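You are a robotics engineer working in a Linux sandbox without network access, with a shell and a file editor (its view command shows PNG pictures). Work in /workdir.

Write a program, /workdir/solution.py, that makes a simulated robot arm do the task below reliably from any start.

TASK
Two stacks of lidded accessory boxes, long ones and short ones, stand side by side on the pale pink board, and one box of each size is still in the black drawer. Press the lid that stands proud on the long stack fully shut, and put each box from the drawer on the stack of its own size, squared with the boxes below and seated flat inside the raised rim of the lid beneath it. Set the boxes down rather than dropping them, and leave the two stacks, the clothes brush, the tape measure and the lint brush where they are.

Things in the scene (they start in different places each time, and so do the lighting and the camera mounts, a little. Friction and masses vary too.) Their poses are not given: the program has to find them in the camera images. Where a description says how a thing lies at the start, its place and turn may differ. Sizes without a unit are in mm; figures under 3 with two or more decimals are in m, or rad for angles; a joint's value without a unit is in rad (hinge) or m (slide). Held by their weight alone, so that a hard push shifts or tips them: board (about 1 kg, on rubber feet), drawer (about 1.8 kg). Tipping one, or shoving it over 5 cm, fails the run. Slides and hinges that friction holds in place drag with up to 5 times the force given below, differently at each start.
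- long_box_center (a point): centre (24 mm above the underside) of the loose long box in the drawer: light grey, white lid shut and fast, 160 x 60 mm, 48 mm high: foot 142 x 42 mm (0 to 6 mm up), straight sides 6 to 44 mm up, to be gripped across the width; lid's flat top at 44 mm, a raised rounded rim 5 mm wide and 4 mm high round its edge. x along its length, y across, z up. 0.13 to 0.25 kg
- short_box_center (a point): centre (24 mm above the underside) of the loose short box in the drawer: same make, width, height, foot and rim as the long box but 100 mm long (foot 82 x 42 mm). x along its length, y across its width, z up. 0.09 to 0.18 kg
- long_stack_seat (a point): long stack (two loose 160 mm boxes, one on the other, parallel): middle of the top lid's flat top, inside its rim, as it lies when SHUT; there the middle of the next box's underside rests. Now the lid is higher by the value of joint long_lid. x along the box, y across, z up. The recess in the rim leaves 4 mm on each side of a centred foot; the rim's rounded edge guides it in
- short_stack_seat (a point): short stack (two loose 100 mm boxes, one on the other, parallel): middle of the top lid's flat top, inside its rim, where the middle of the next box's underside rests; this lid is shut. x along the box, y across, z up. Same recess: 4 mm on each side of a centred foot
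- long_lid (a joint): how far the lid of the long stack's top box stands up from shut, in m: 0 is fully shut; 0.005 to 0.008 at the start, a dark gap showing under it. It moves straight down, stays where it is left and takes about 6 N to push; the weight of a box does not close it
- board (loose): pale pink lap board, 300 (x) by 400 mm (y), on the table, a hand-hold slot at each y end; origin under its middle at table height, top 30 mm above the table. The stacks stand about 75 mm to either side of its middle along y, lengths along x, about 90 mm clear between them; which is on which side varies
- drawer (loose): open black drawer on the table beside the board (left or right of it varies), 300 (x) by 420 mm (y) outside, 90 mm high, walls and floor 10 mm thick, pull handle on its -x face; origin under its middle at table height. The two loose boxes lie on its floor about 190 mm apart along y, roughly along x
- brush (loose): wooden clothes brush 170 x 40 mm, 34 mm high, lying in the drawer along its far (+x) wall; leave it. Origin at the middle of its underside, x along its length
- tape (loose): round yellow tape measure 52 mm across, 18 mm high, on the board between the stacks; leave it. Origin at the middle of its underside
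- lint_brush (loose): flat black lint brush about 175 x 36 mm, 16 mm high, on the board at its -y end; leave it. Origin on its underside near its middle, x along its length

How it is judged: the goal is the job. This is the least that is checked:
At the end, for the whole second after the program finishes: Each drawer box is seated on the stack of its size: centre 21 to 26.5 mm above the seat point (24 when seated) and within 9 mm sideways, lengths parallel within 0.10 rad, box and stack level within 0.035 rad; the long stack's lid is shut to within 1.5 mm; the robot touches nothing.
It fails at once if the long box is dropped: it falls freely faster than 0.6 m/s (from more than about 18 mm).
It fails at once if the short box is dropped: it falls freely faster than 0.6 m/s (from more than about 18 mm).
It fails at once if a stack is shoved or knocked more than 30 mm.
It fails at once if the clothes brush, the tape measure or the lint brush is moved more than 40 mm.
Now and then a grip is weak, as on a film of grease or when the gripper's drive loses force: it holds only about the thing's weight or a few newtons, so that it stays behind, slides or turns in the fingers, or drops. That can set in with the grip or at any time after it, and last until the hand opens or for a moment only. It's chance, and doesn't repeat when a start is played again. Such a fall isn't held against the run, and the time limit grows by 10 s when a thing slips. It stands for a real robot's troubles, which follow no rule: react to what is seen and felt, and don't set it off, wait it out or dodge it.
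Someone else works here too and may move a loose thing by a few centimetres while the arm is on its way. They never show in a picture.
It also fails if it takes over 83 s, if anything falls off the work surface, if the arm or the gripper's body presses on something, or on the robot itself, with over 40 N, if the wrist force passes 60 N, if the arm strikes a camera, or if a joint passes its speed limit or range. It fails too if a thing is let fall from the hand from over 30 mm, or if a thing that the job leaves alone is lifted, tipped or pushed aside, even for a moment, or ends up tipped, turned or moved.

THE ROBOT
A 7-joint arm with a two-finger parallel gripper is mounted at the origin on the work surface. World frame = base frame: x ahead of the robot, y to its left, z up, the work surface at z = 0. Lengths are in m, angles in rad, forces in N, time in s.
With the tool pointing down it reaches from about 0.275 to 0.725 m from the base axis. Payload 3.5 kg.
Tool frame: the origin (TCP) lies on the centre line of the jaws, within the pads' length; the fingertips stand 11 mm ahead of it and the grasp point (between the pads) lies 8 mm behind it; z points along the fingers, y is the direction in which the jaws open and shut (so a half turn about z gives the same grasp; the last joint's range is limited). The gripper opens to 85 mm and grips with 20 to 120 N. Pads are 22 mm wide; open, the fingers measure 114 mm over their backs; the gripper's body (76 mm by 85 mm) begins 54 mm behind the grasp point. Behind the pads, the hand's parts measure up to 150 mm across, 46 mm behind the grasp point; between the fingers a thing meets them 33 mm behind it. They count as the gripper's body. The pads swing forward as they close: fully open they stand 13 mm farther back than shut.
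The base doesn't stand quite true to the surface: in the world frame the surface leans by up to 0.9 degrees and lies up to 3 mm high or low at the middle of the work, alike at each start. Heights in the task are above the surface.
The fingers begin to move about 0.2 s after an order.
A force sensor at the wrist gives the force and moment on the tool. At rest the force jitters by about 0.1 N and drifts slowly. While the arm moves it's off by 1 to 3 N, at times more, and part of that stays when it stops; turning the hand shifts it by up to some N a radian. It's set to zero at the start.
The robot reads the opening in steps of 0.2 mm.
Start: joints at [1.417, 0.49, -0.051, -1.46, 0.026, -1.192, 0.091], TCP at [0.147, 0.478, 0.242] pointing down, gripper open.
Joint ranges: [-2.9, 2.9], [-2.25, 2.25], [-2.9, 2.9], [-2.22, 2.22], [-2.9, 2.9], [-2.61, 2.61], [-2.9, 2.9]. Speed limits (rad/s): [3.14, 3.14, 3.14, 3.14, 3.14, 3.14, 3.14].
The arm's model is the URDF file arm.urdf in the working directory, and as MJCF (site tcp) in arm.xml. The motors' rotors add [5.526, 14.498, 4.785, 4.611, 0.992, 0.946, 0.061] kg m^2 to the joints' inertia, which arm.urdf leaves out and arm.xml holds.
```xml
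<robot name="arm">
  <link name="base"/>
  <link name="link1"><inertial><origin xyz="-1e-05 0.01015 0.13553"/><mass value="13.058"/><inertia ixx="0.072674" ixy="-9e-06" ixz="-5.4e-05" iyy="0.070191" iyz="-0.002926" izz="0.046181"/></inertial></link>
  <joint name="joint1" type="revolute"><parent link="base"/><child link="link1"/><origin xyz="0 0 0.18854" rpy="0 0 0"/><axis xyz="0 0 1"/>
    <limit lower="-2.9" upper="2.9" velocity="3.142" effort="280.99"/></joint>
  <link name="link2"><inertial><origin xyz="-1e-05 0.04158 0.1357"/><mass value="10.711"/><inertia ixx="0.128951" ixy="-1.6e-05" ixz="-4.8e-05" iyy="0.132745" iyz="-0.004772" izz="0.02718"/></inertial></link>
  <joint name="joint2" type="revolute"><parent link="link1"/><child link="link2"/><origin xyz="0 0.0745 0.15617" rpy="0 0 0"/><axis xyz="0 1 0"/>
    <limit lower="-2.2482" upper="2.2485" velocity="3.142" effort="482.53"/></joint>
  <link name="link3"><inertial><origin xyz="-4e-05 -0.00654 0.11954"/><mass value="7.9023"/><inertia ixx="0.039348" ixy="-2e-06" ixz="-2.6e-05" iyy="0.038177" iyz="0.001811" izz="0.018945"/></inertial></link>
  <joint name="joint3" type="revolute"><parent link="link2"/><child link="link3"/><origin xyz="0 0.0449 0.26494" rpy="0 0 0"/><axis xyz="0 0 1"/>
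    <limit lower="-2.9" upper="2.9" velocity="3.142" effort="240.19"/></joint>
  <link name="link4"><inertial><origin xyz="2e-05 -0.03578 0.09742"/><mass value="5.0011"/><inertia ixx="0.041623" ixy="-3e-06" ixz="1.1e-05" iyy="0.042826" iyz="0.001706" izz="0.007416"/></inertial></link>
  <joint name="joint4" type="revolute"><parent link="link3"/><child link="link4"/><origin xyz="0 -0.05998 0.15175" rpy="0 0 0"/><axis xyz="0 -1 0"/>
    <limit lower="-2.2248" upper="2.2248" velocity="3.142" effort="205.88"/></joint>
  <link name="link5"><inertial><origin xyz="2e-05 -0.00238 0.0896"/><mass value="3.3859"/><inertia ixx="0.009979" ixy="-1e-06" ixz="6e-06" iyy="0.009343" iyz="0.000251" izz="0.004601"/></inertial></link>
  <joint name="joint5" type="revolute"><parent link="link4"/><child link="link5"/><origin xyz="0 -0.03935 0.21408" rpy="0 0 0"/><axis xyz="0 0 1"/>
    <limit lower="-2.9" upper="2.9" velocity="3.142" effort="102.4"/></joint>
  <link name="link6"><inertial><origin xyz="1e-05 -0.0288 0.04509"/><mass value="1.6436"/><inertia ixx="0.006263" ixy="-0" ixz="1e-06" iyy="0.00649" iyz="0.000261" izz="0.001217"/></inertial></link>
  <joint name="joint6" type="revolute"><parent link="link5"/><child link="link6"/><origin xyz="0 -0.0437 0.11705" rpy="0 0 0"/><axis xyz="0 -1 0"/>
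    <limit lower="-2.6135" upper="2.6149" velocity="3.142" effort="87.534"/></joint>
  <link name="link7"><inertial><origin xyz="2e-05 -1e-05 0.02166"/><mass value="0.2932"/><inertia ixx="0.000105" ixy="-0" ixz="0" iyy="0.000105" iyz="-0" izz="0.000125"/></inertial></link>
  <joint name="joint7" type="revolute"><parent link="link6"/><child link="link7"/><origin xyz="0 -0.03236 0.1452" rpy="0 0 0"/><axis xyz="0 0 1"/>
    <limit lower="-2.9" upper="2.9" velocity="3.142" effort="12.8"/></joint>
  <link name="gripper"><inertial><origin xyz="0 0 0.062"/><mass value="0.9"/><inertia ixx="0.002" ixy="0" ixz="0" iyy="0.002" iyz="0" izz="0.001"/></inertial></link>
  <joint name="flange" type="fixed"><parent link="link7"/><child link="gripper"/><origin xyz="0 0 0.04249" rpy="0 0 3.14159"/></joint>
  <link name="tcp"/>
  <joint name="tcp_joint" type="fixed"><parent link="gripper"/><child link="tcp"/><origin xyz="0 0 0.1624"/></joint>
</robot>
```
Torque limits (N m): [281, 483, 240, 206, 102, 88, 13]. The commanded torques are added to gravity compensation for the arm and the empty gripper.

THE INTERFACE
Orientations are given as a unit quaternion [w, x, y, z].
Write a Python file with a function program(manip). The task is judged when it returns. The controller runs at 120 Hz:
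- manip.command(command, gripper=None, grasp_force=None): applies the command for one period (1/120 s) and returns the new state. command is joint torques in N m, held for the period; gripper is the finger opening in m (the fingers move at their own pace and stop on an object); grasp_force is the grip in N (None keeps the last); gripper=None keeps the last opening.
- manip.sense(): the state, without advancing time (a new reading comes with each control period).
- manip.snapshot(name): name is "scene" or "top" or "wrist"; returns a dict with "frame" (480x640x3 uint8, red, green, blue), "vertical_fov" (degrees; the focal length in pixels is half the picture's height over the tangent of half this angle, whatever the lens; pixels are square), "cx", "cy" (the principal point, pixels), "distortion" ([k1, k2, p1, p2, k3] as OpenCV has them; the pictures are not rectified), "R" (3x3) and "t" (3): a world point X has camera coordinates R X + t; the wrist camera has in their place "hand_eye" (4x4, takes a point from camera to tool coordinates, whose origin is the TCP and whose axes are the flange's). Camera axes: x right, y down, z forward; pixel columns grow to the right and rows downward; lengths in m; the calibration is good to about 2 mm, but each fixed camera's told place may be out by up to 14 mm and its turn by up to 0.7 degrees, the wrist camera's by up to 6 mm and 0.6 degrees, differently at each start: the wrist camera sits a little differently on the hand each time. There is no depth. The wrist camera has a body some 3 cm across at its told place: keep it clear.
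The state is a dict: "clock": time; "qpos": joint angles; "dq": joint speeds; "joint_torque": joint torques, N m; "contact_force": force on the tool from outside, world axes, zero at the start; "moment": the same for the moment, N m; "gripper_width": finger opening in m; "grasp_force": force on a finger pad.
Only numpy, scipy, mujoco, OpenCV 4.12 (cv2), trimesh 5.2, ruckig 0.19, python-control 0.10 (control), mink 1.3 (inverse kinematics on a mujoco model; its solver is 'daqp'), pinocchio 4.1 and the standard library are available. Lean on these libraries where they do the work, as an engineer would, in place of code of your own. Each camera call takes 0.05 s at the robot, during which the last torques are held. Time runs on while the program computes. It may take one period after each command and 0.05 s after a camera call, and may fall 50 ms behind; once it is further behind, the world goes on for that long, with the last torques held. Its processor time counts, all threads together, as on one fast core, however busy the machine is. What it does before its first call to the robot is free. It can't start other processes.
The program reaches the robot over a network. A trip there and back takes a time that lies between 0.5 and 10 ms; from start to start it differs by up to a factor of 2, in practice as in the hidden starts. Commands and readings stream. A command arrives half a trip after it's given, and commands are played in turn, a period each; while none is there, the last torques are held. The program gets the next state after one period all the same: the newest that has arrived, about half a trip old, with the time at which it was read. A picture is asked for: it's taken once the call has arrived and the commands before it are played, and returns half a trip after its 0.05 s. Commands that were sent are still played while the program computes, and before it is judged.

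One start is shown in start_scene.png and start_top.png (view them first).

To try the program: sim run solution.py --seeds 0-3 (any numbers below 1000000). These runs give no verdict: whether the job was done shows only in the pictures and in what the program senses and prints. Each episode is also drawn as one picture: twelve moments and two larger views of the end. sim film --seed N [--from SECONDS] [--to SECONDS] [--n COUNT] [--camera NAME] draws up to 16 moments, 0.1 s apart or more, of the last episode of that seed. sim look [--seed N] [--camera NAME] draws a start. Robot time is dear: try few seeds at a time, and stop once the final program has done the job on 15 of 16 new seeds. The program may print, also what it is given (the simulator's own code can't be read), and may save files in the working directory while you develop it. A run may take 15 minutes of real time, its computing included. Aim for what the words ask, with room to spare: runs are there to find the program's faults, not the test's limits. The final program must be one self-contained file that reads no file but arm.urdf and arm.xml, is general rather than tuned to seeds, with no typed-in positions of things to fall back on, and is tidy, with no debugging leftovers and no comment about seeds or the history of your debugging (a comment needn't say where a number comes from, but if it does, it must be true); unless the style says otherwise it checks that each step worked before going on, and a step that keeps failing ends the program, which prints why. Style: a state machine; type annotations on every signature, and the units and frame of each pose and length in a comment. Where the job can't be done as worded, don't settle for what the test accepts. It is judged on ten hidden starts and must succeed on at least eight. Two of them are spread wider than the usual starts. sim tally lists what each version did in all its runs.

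View /workdir/start_scene.png

View /workdir/start_top.png

```bash
cd /workdir; ls -la; cat arm.xml; sim --help; nproc
```

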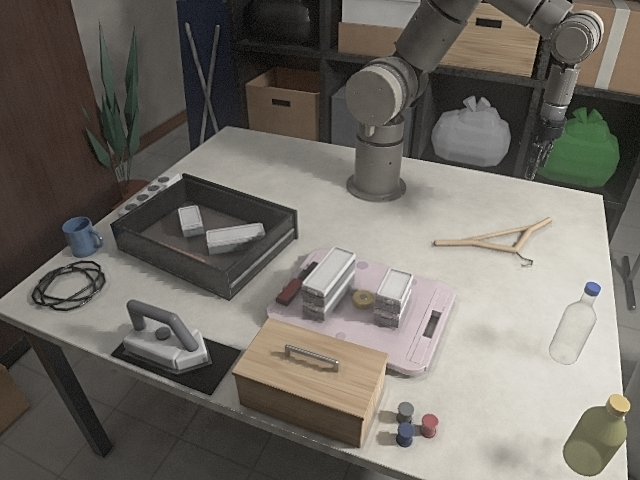

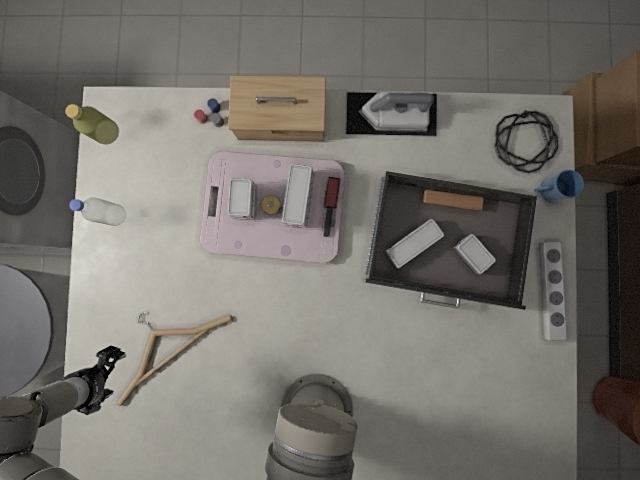

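```text
total 844
drwxr-xr-x  3 agent agent   4096 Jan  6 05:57 .
drwxr-xr-x 23 root  root    4096 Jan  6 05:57 ..
-rw-r--r--  1 agent agent   3506 Jan  1  1970 arm.urdf
-rw-r--r--  1 agent agent   2442 Jan  1  1970 arm.xml
drwxr-xr-x  2 agent agent   4096 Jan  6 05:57 pics
-rw-r--r--  1 agent agent 453334 Jan  1  1970 start_scene.png
-rw-r--r--  1 agent agent 386748 Jan  1  1970 start_top.png
<mujoco model="arm">
  <compiler angle="radian" eulerseq="XYZ"/>
  <worldbody>
    <body name="link1" pos="0 0 0.18854" euler="0 0 0">
      <joint name="joint1" axis="0 0 1" range="-2.9 2.9" armature="5.53"/>
      <inertial pos="-1e-05 0.01015 0.13553" mass="13.058" fullinertia="0.072674 0.070191 0.046181 -9e-06 -5.4e-05 -0.002926"/>
      <body name="link2" pos="0 0.0745 0.15617" euler="0 0 0">
        <joint name="joint2" axis="0 1 0" range="-2.2482 2.2485" armature="14.5"/>
        <inertial pos="-1e-05 0.04158 0.1357" mass="10.711" fullinertia="0.128951 0.132745 0.02718 -1.6e-05 -4.8e-05 -0.004772"/>
        <body name="link3" pos="0 0.0449 0.26494" euler="0 0 0">
          <joint name="joint3" axis="0 0 1" range="-2.9 2.9" armature="4.78"/>
          <inertial pos="-4e-05 -0.00654 0.11954" mass="7.9023" fullinertia="0.039348 0.038177 0.018945 -2e-06 -2.6e-05 0.001811"/>
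          <body name="link4" pos="0 -0.05998 0.15175" euler="0 0 0">
            <joint name="joint4" axis="0 -1 0" range="-2.2248 2.2248" armature="4.61"/>
            <inertial pos="2e-05 -0.03578 0.09742" mass="5.0011" fullinertia="0.041623 0.042826 0.007416 -3e-06 1.1e-05 0.001706"/>
            <body name="link5" pos="0 -0.03935 0.21408" euler="0 0 0">
              <joint name="joint5" axis="0 0 1" range="-2.9 2.9" armature="0.992"/>
              <inertial pos="2e-05 -0.00238 0.0896" mass="3.3859" fullinertia="0.009979 0.009343 0.004601 -1e-06 6e-06 0.000251"/>
              <body name="link6" pos="0 -0.0437 0.11705" euler="0 0 0">
                <joint name="joint6" axis="0 -1 0" range="-2.6135 2.6149" armature="0.946"/>
                <inertial pos="1e-05 -0.0288 0.04509" mass="1.6436" fullinertia="0.006263 0.00649 0.001217 -0 1e-06 0.000261"/>
                <body name="link7" pos="0 -0.03236 0.1452" euler="0 0 0">
                  <joint name="joint7" axis="0 0 1" range="-2.9 2.9" armature="0.0614"/>
                  <inertial pos="2e-05 -1e-05 0.02166" mass="0.2932" fullinertia="0.000105 0.000105 0.000125 -0 0 -0"/>
                  <body name="gripper" pos="0 0 0.04249" euler="0 0 3.14159">
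                    <inertial pos="0 0 0.062" mass="0.9" diaginertia="0.002 0.002 0.001"/>
                    <site name="tcp" pos="0 0 0.1624"/>
                  </body>
                </body>
              </body>
            </body>
          </body>
        </body>
      </body>
    </body>
  </worldbody>
</mujoco>usage: sim [-h] {run,look,film,tally} ...

positional arguments:
  {run,look,film,tally}

options:
  -h, --help            show this help message and exit
4
```

```bash
cd /workdir; sim run --help; sim look --help; sim film --help; sim tally; for s in 1 2 3 4 5 6; do sim look --seed $s --camera top; done; sim look --seed 1 --camera wrist; ls pics; which python python3; python3 -c "import cv2,mujoco,pinocchio,ruckig;print(mujoco.__version__)"
```

```text
usage: sim run [-h] [--seeds SEEDS] [--film] program

positional arguments:
  program

options:
  -h, --help     show this help message and exit
  --seeds SEEDS
  --film
usage: sim look [-h] [--seed SEED] [--camera CAMERA]

options:
  -h, --help       show this help message and exit
  --seed SEED
  --camera CAMERA
usage: sim film [-h] [--seed SEED] [--from START] [--to STOP] [--n N]
                [--camera CAMERA]

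options:
  -h, --help       show this help message and exit
  --seed SEED
  --from START
  --to STOP
  --n N
  --camera CAMERA
no runs yet
picture: /workdir/pics/look_1.png
picture: /workdir/pics/look_2.png
picture: /workdir/pics/look_3.png
picture: /workdir/pics/look_4.png
picture: /workdir/pics/look_5.png
picture: /workdir/pics/look_6.png
picture: /workdir/pics/look_7.png
look_1.png
look_2.png
look_3.png
look_4.png
look_5.png
look_6.png
look_7.png
/bin/python
/bin/python3
3.10.0
```

```bash
cd /workdir; python3 -c "
import cv2,numpy as np
im=[cv2.imread(f'pics/look_{i}.png') for i in range(1,8)]
print([i.shape for i in im])
cv2.imwrite('m.png',np.vstack([np.hstack(im[0:2]),np.hstack(im[2:4]),np.hstack(im[4:6])]))"
```

View /workdir/m.png

View /workdir/pics/look_7.png

```text
[(480, 640, 3), (480, 640, 3), (480, 640, 3), (480, 640, 3), (480, 640, 3), (480, 640, 3), (480, 640, 3)]
```

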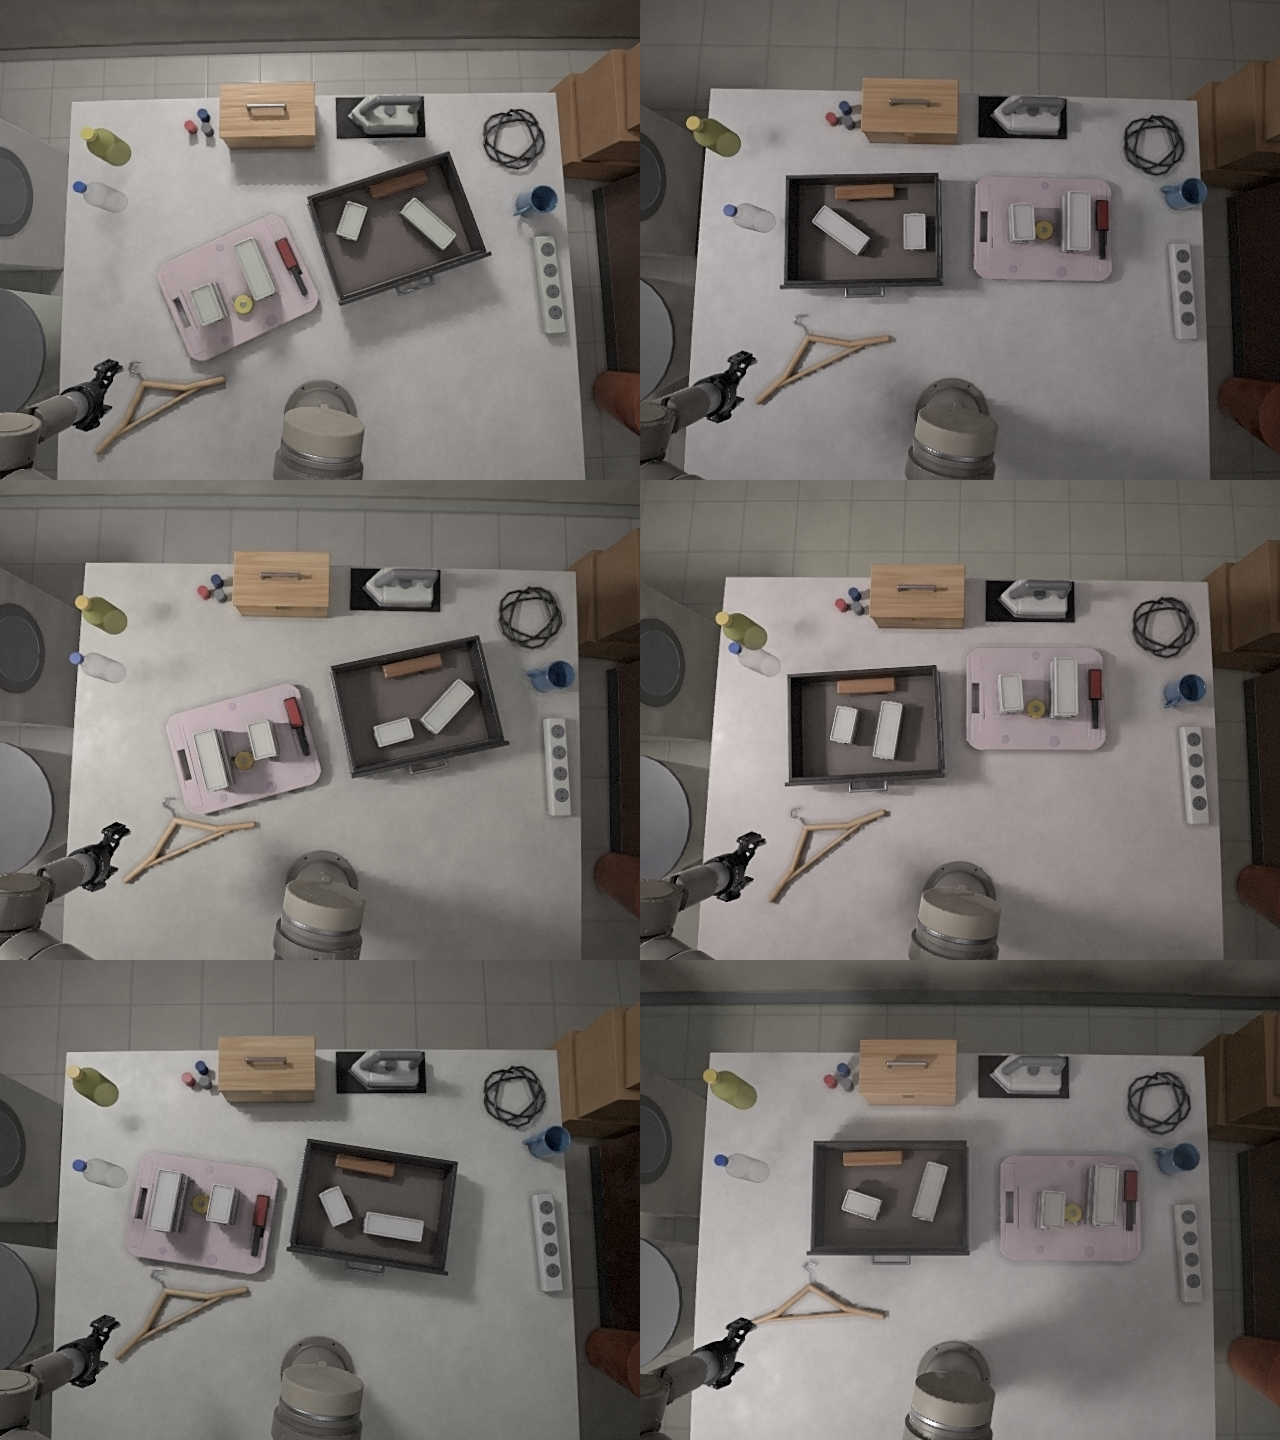

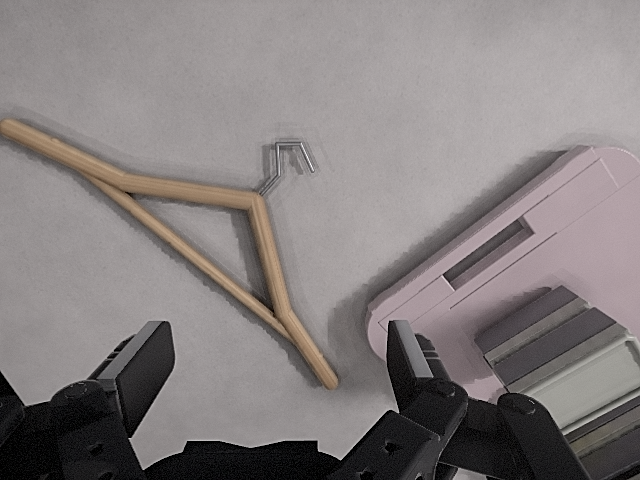

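```bash
cd /workdir; mkdir -p dev data; cat > dev/p0.py <<'E'
import numpy as np,pickle
def program(m):
    np.set_printoptions(precision=4,suppress=True)
    print(m.sense())
    d={}
    for n in ['top','scene','wrist']:
        s=m.snapshot(n); d[n]=s
        print(n,{k:v for k,v in s.items() if k!='frame'})
    for i in range(5): s=m.command(np.zeros(7)); print(s['clock'],s['qpos'],s['dq'],s['contact_force'])
    pickle.dump(d,open('data/p0.pkl','wb'))
E
sim run dev/p0.py --seeds 1; python3 -c "
import mujoco,numpy as np
m=mujoco.MjModel.from_xml_path('arm.xml');d=mujoco.MjData(m);d.qpos[:]=[1.417, 0.49, -0.051, -1.46, 0.026, -1.192, 0.091];mujoco.mj_forward(m,d);print(d.site_xpos,d.site_xmat.reshape(3,3))"; ls data
```

```text
seed 1: ran (1.52 s)
  peaks (forces smoothed over 0.04 s; joint_speed as a share of its limit): {'wrist_N': 0.93, 'joint_speed': 0.02}
  printed:
    {'clock': 0.0, 'qpos': array([ 1.4175,  0.4981, -0.0492, -1.4664,  0.0267, -1.1922,  0.0911]), 'dq': array([-0.0014, -0.0001,  0.0018,  0.0014,  0.001 ,  0.0013,  0.0007]), 'joint_torque': array([ -0.374 , -67.788 ,  -6.6149,  22.3882,  -1.9439,  -0.0506,
             0.0538]), 'contact_force': array([0., 0., 0.]), 'moment': array([ 0.0053, -0.0122,  0.0036]), 'grasp_force': 0.0, 'gripper_width': 0.085413}
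    top {'vertical_fov': 58.420826091359906, 'cx': 322.20306681728647, 'cy': 239.41012304063878, 'distortion': array([-0.0308,  0.    ,  0.    ,  0.    ,  0.    ]), 'R': array([[-0.0199, -0.9996, -0.0181],
           [-0.9951,  0.0216, -0.0962],
           [ 0.0966,  0.0161, -0.9952]]), 't': array([0.0121, 0.4921, 1.2075])}
    scene {'vertical_fov': 52.66827396945734, 'cx': 322.0467460312685, 'cy': 240.0339539935122, 'distortion': array([-0.1006,  0.    ,  0.    ,  0.    ,  0.    ]), 'R': array([[-0.3669,  0.93  ,  0.0219],
           [ 0.571 ,  0.2437, -0.784 ],
           [-0.7344, -0.2752, -0.6204]]), 't': array([ 0.1764, -0.2195,  1.6457])}
    wrist {'vertical_fov': 66.32941946143683, 'cx': 321.4334115827478, 'cy': 245.23471135904887, 'distortion': array([0.0023, 0.    , 0.    , 0.    , 0.    ]), 'hand_eye': array([[-0.0001, -0.9514, -0.3078,  0.08  ],
           [ 1.    , -0.0005,  0.001 ,  0.0121],
           [-0.0011, -0.3078,  0.9514, -0.1316],
           [ 0.    ,  0.    ,  0.    ,  1.    ]])}
    0.1833 [ 1.4175  0.4981 -0.0492 -1.4664  0.0267 -1.1923  0.0911] [-0.0014 -0.0004  0.0003  0.0004 -0.0012  0.0001 -0.0003] [0.0245 0.0817 0.0024]
    0.1917 [ 1.4175  0.4982 -0.0492 -1.4664  0.0267 -1.1923  0.0911] [-0.0008  0.001   0.002   0.0018  0.0001 -0.0007 -0.0006] [-0.0064 -0.0044 -0.1683]
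    0.2 [ 1.4175  0.4982 -0.0492 -1.4664  0.0267 -1.1923  0.0911] [-0.0005 -0.0004  0.0015  0.0005  0.0002  0.0001 -0.0005] [-0.102  -0.067  -0.2331]
    0.2083 [ 1.4175  0.4982 -0.0492 -1.4664  0.0267 -1.1923  0.0911] [-0.0011 -0.0001 -0.0013  0.0019  0.0002  0.0002  0.0005] [-0.1295  0.0052 -0.1364]
    0.2167 [ 1.4175  0.4982 -0.0492 -1.4664  0.0267 -1.1923  0.0911] [-0.0005  0.0011 -0.0003 -0.0006  0.0003  0.0003 -0.0006] [-0.0199  0.0474  0.0426]
seed 1 drawn, picture: /workdir/pics/film_1_1.png
1 run
[[0.14741518 0.47786127 0.24227322]] [[ 2.94958459e-01  9.55510071e-01 -1.10337165e-04]
 [ 9.55510049e-01 -2.94958421e-01  2.76038417e-04]
 [ 2.31212611e-04 -1.86848136e-04 -9.99999956e-01]]
p0.pkl
```

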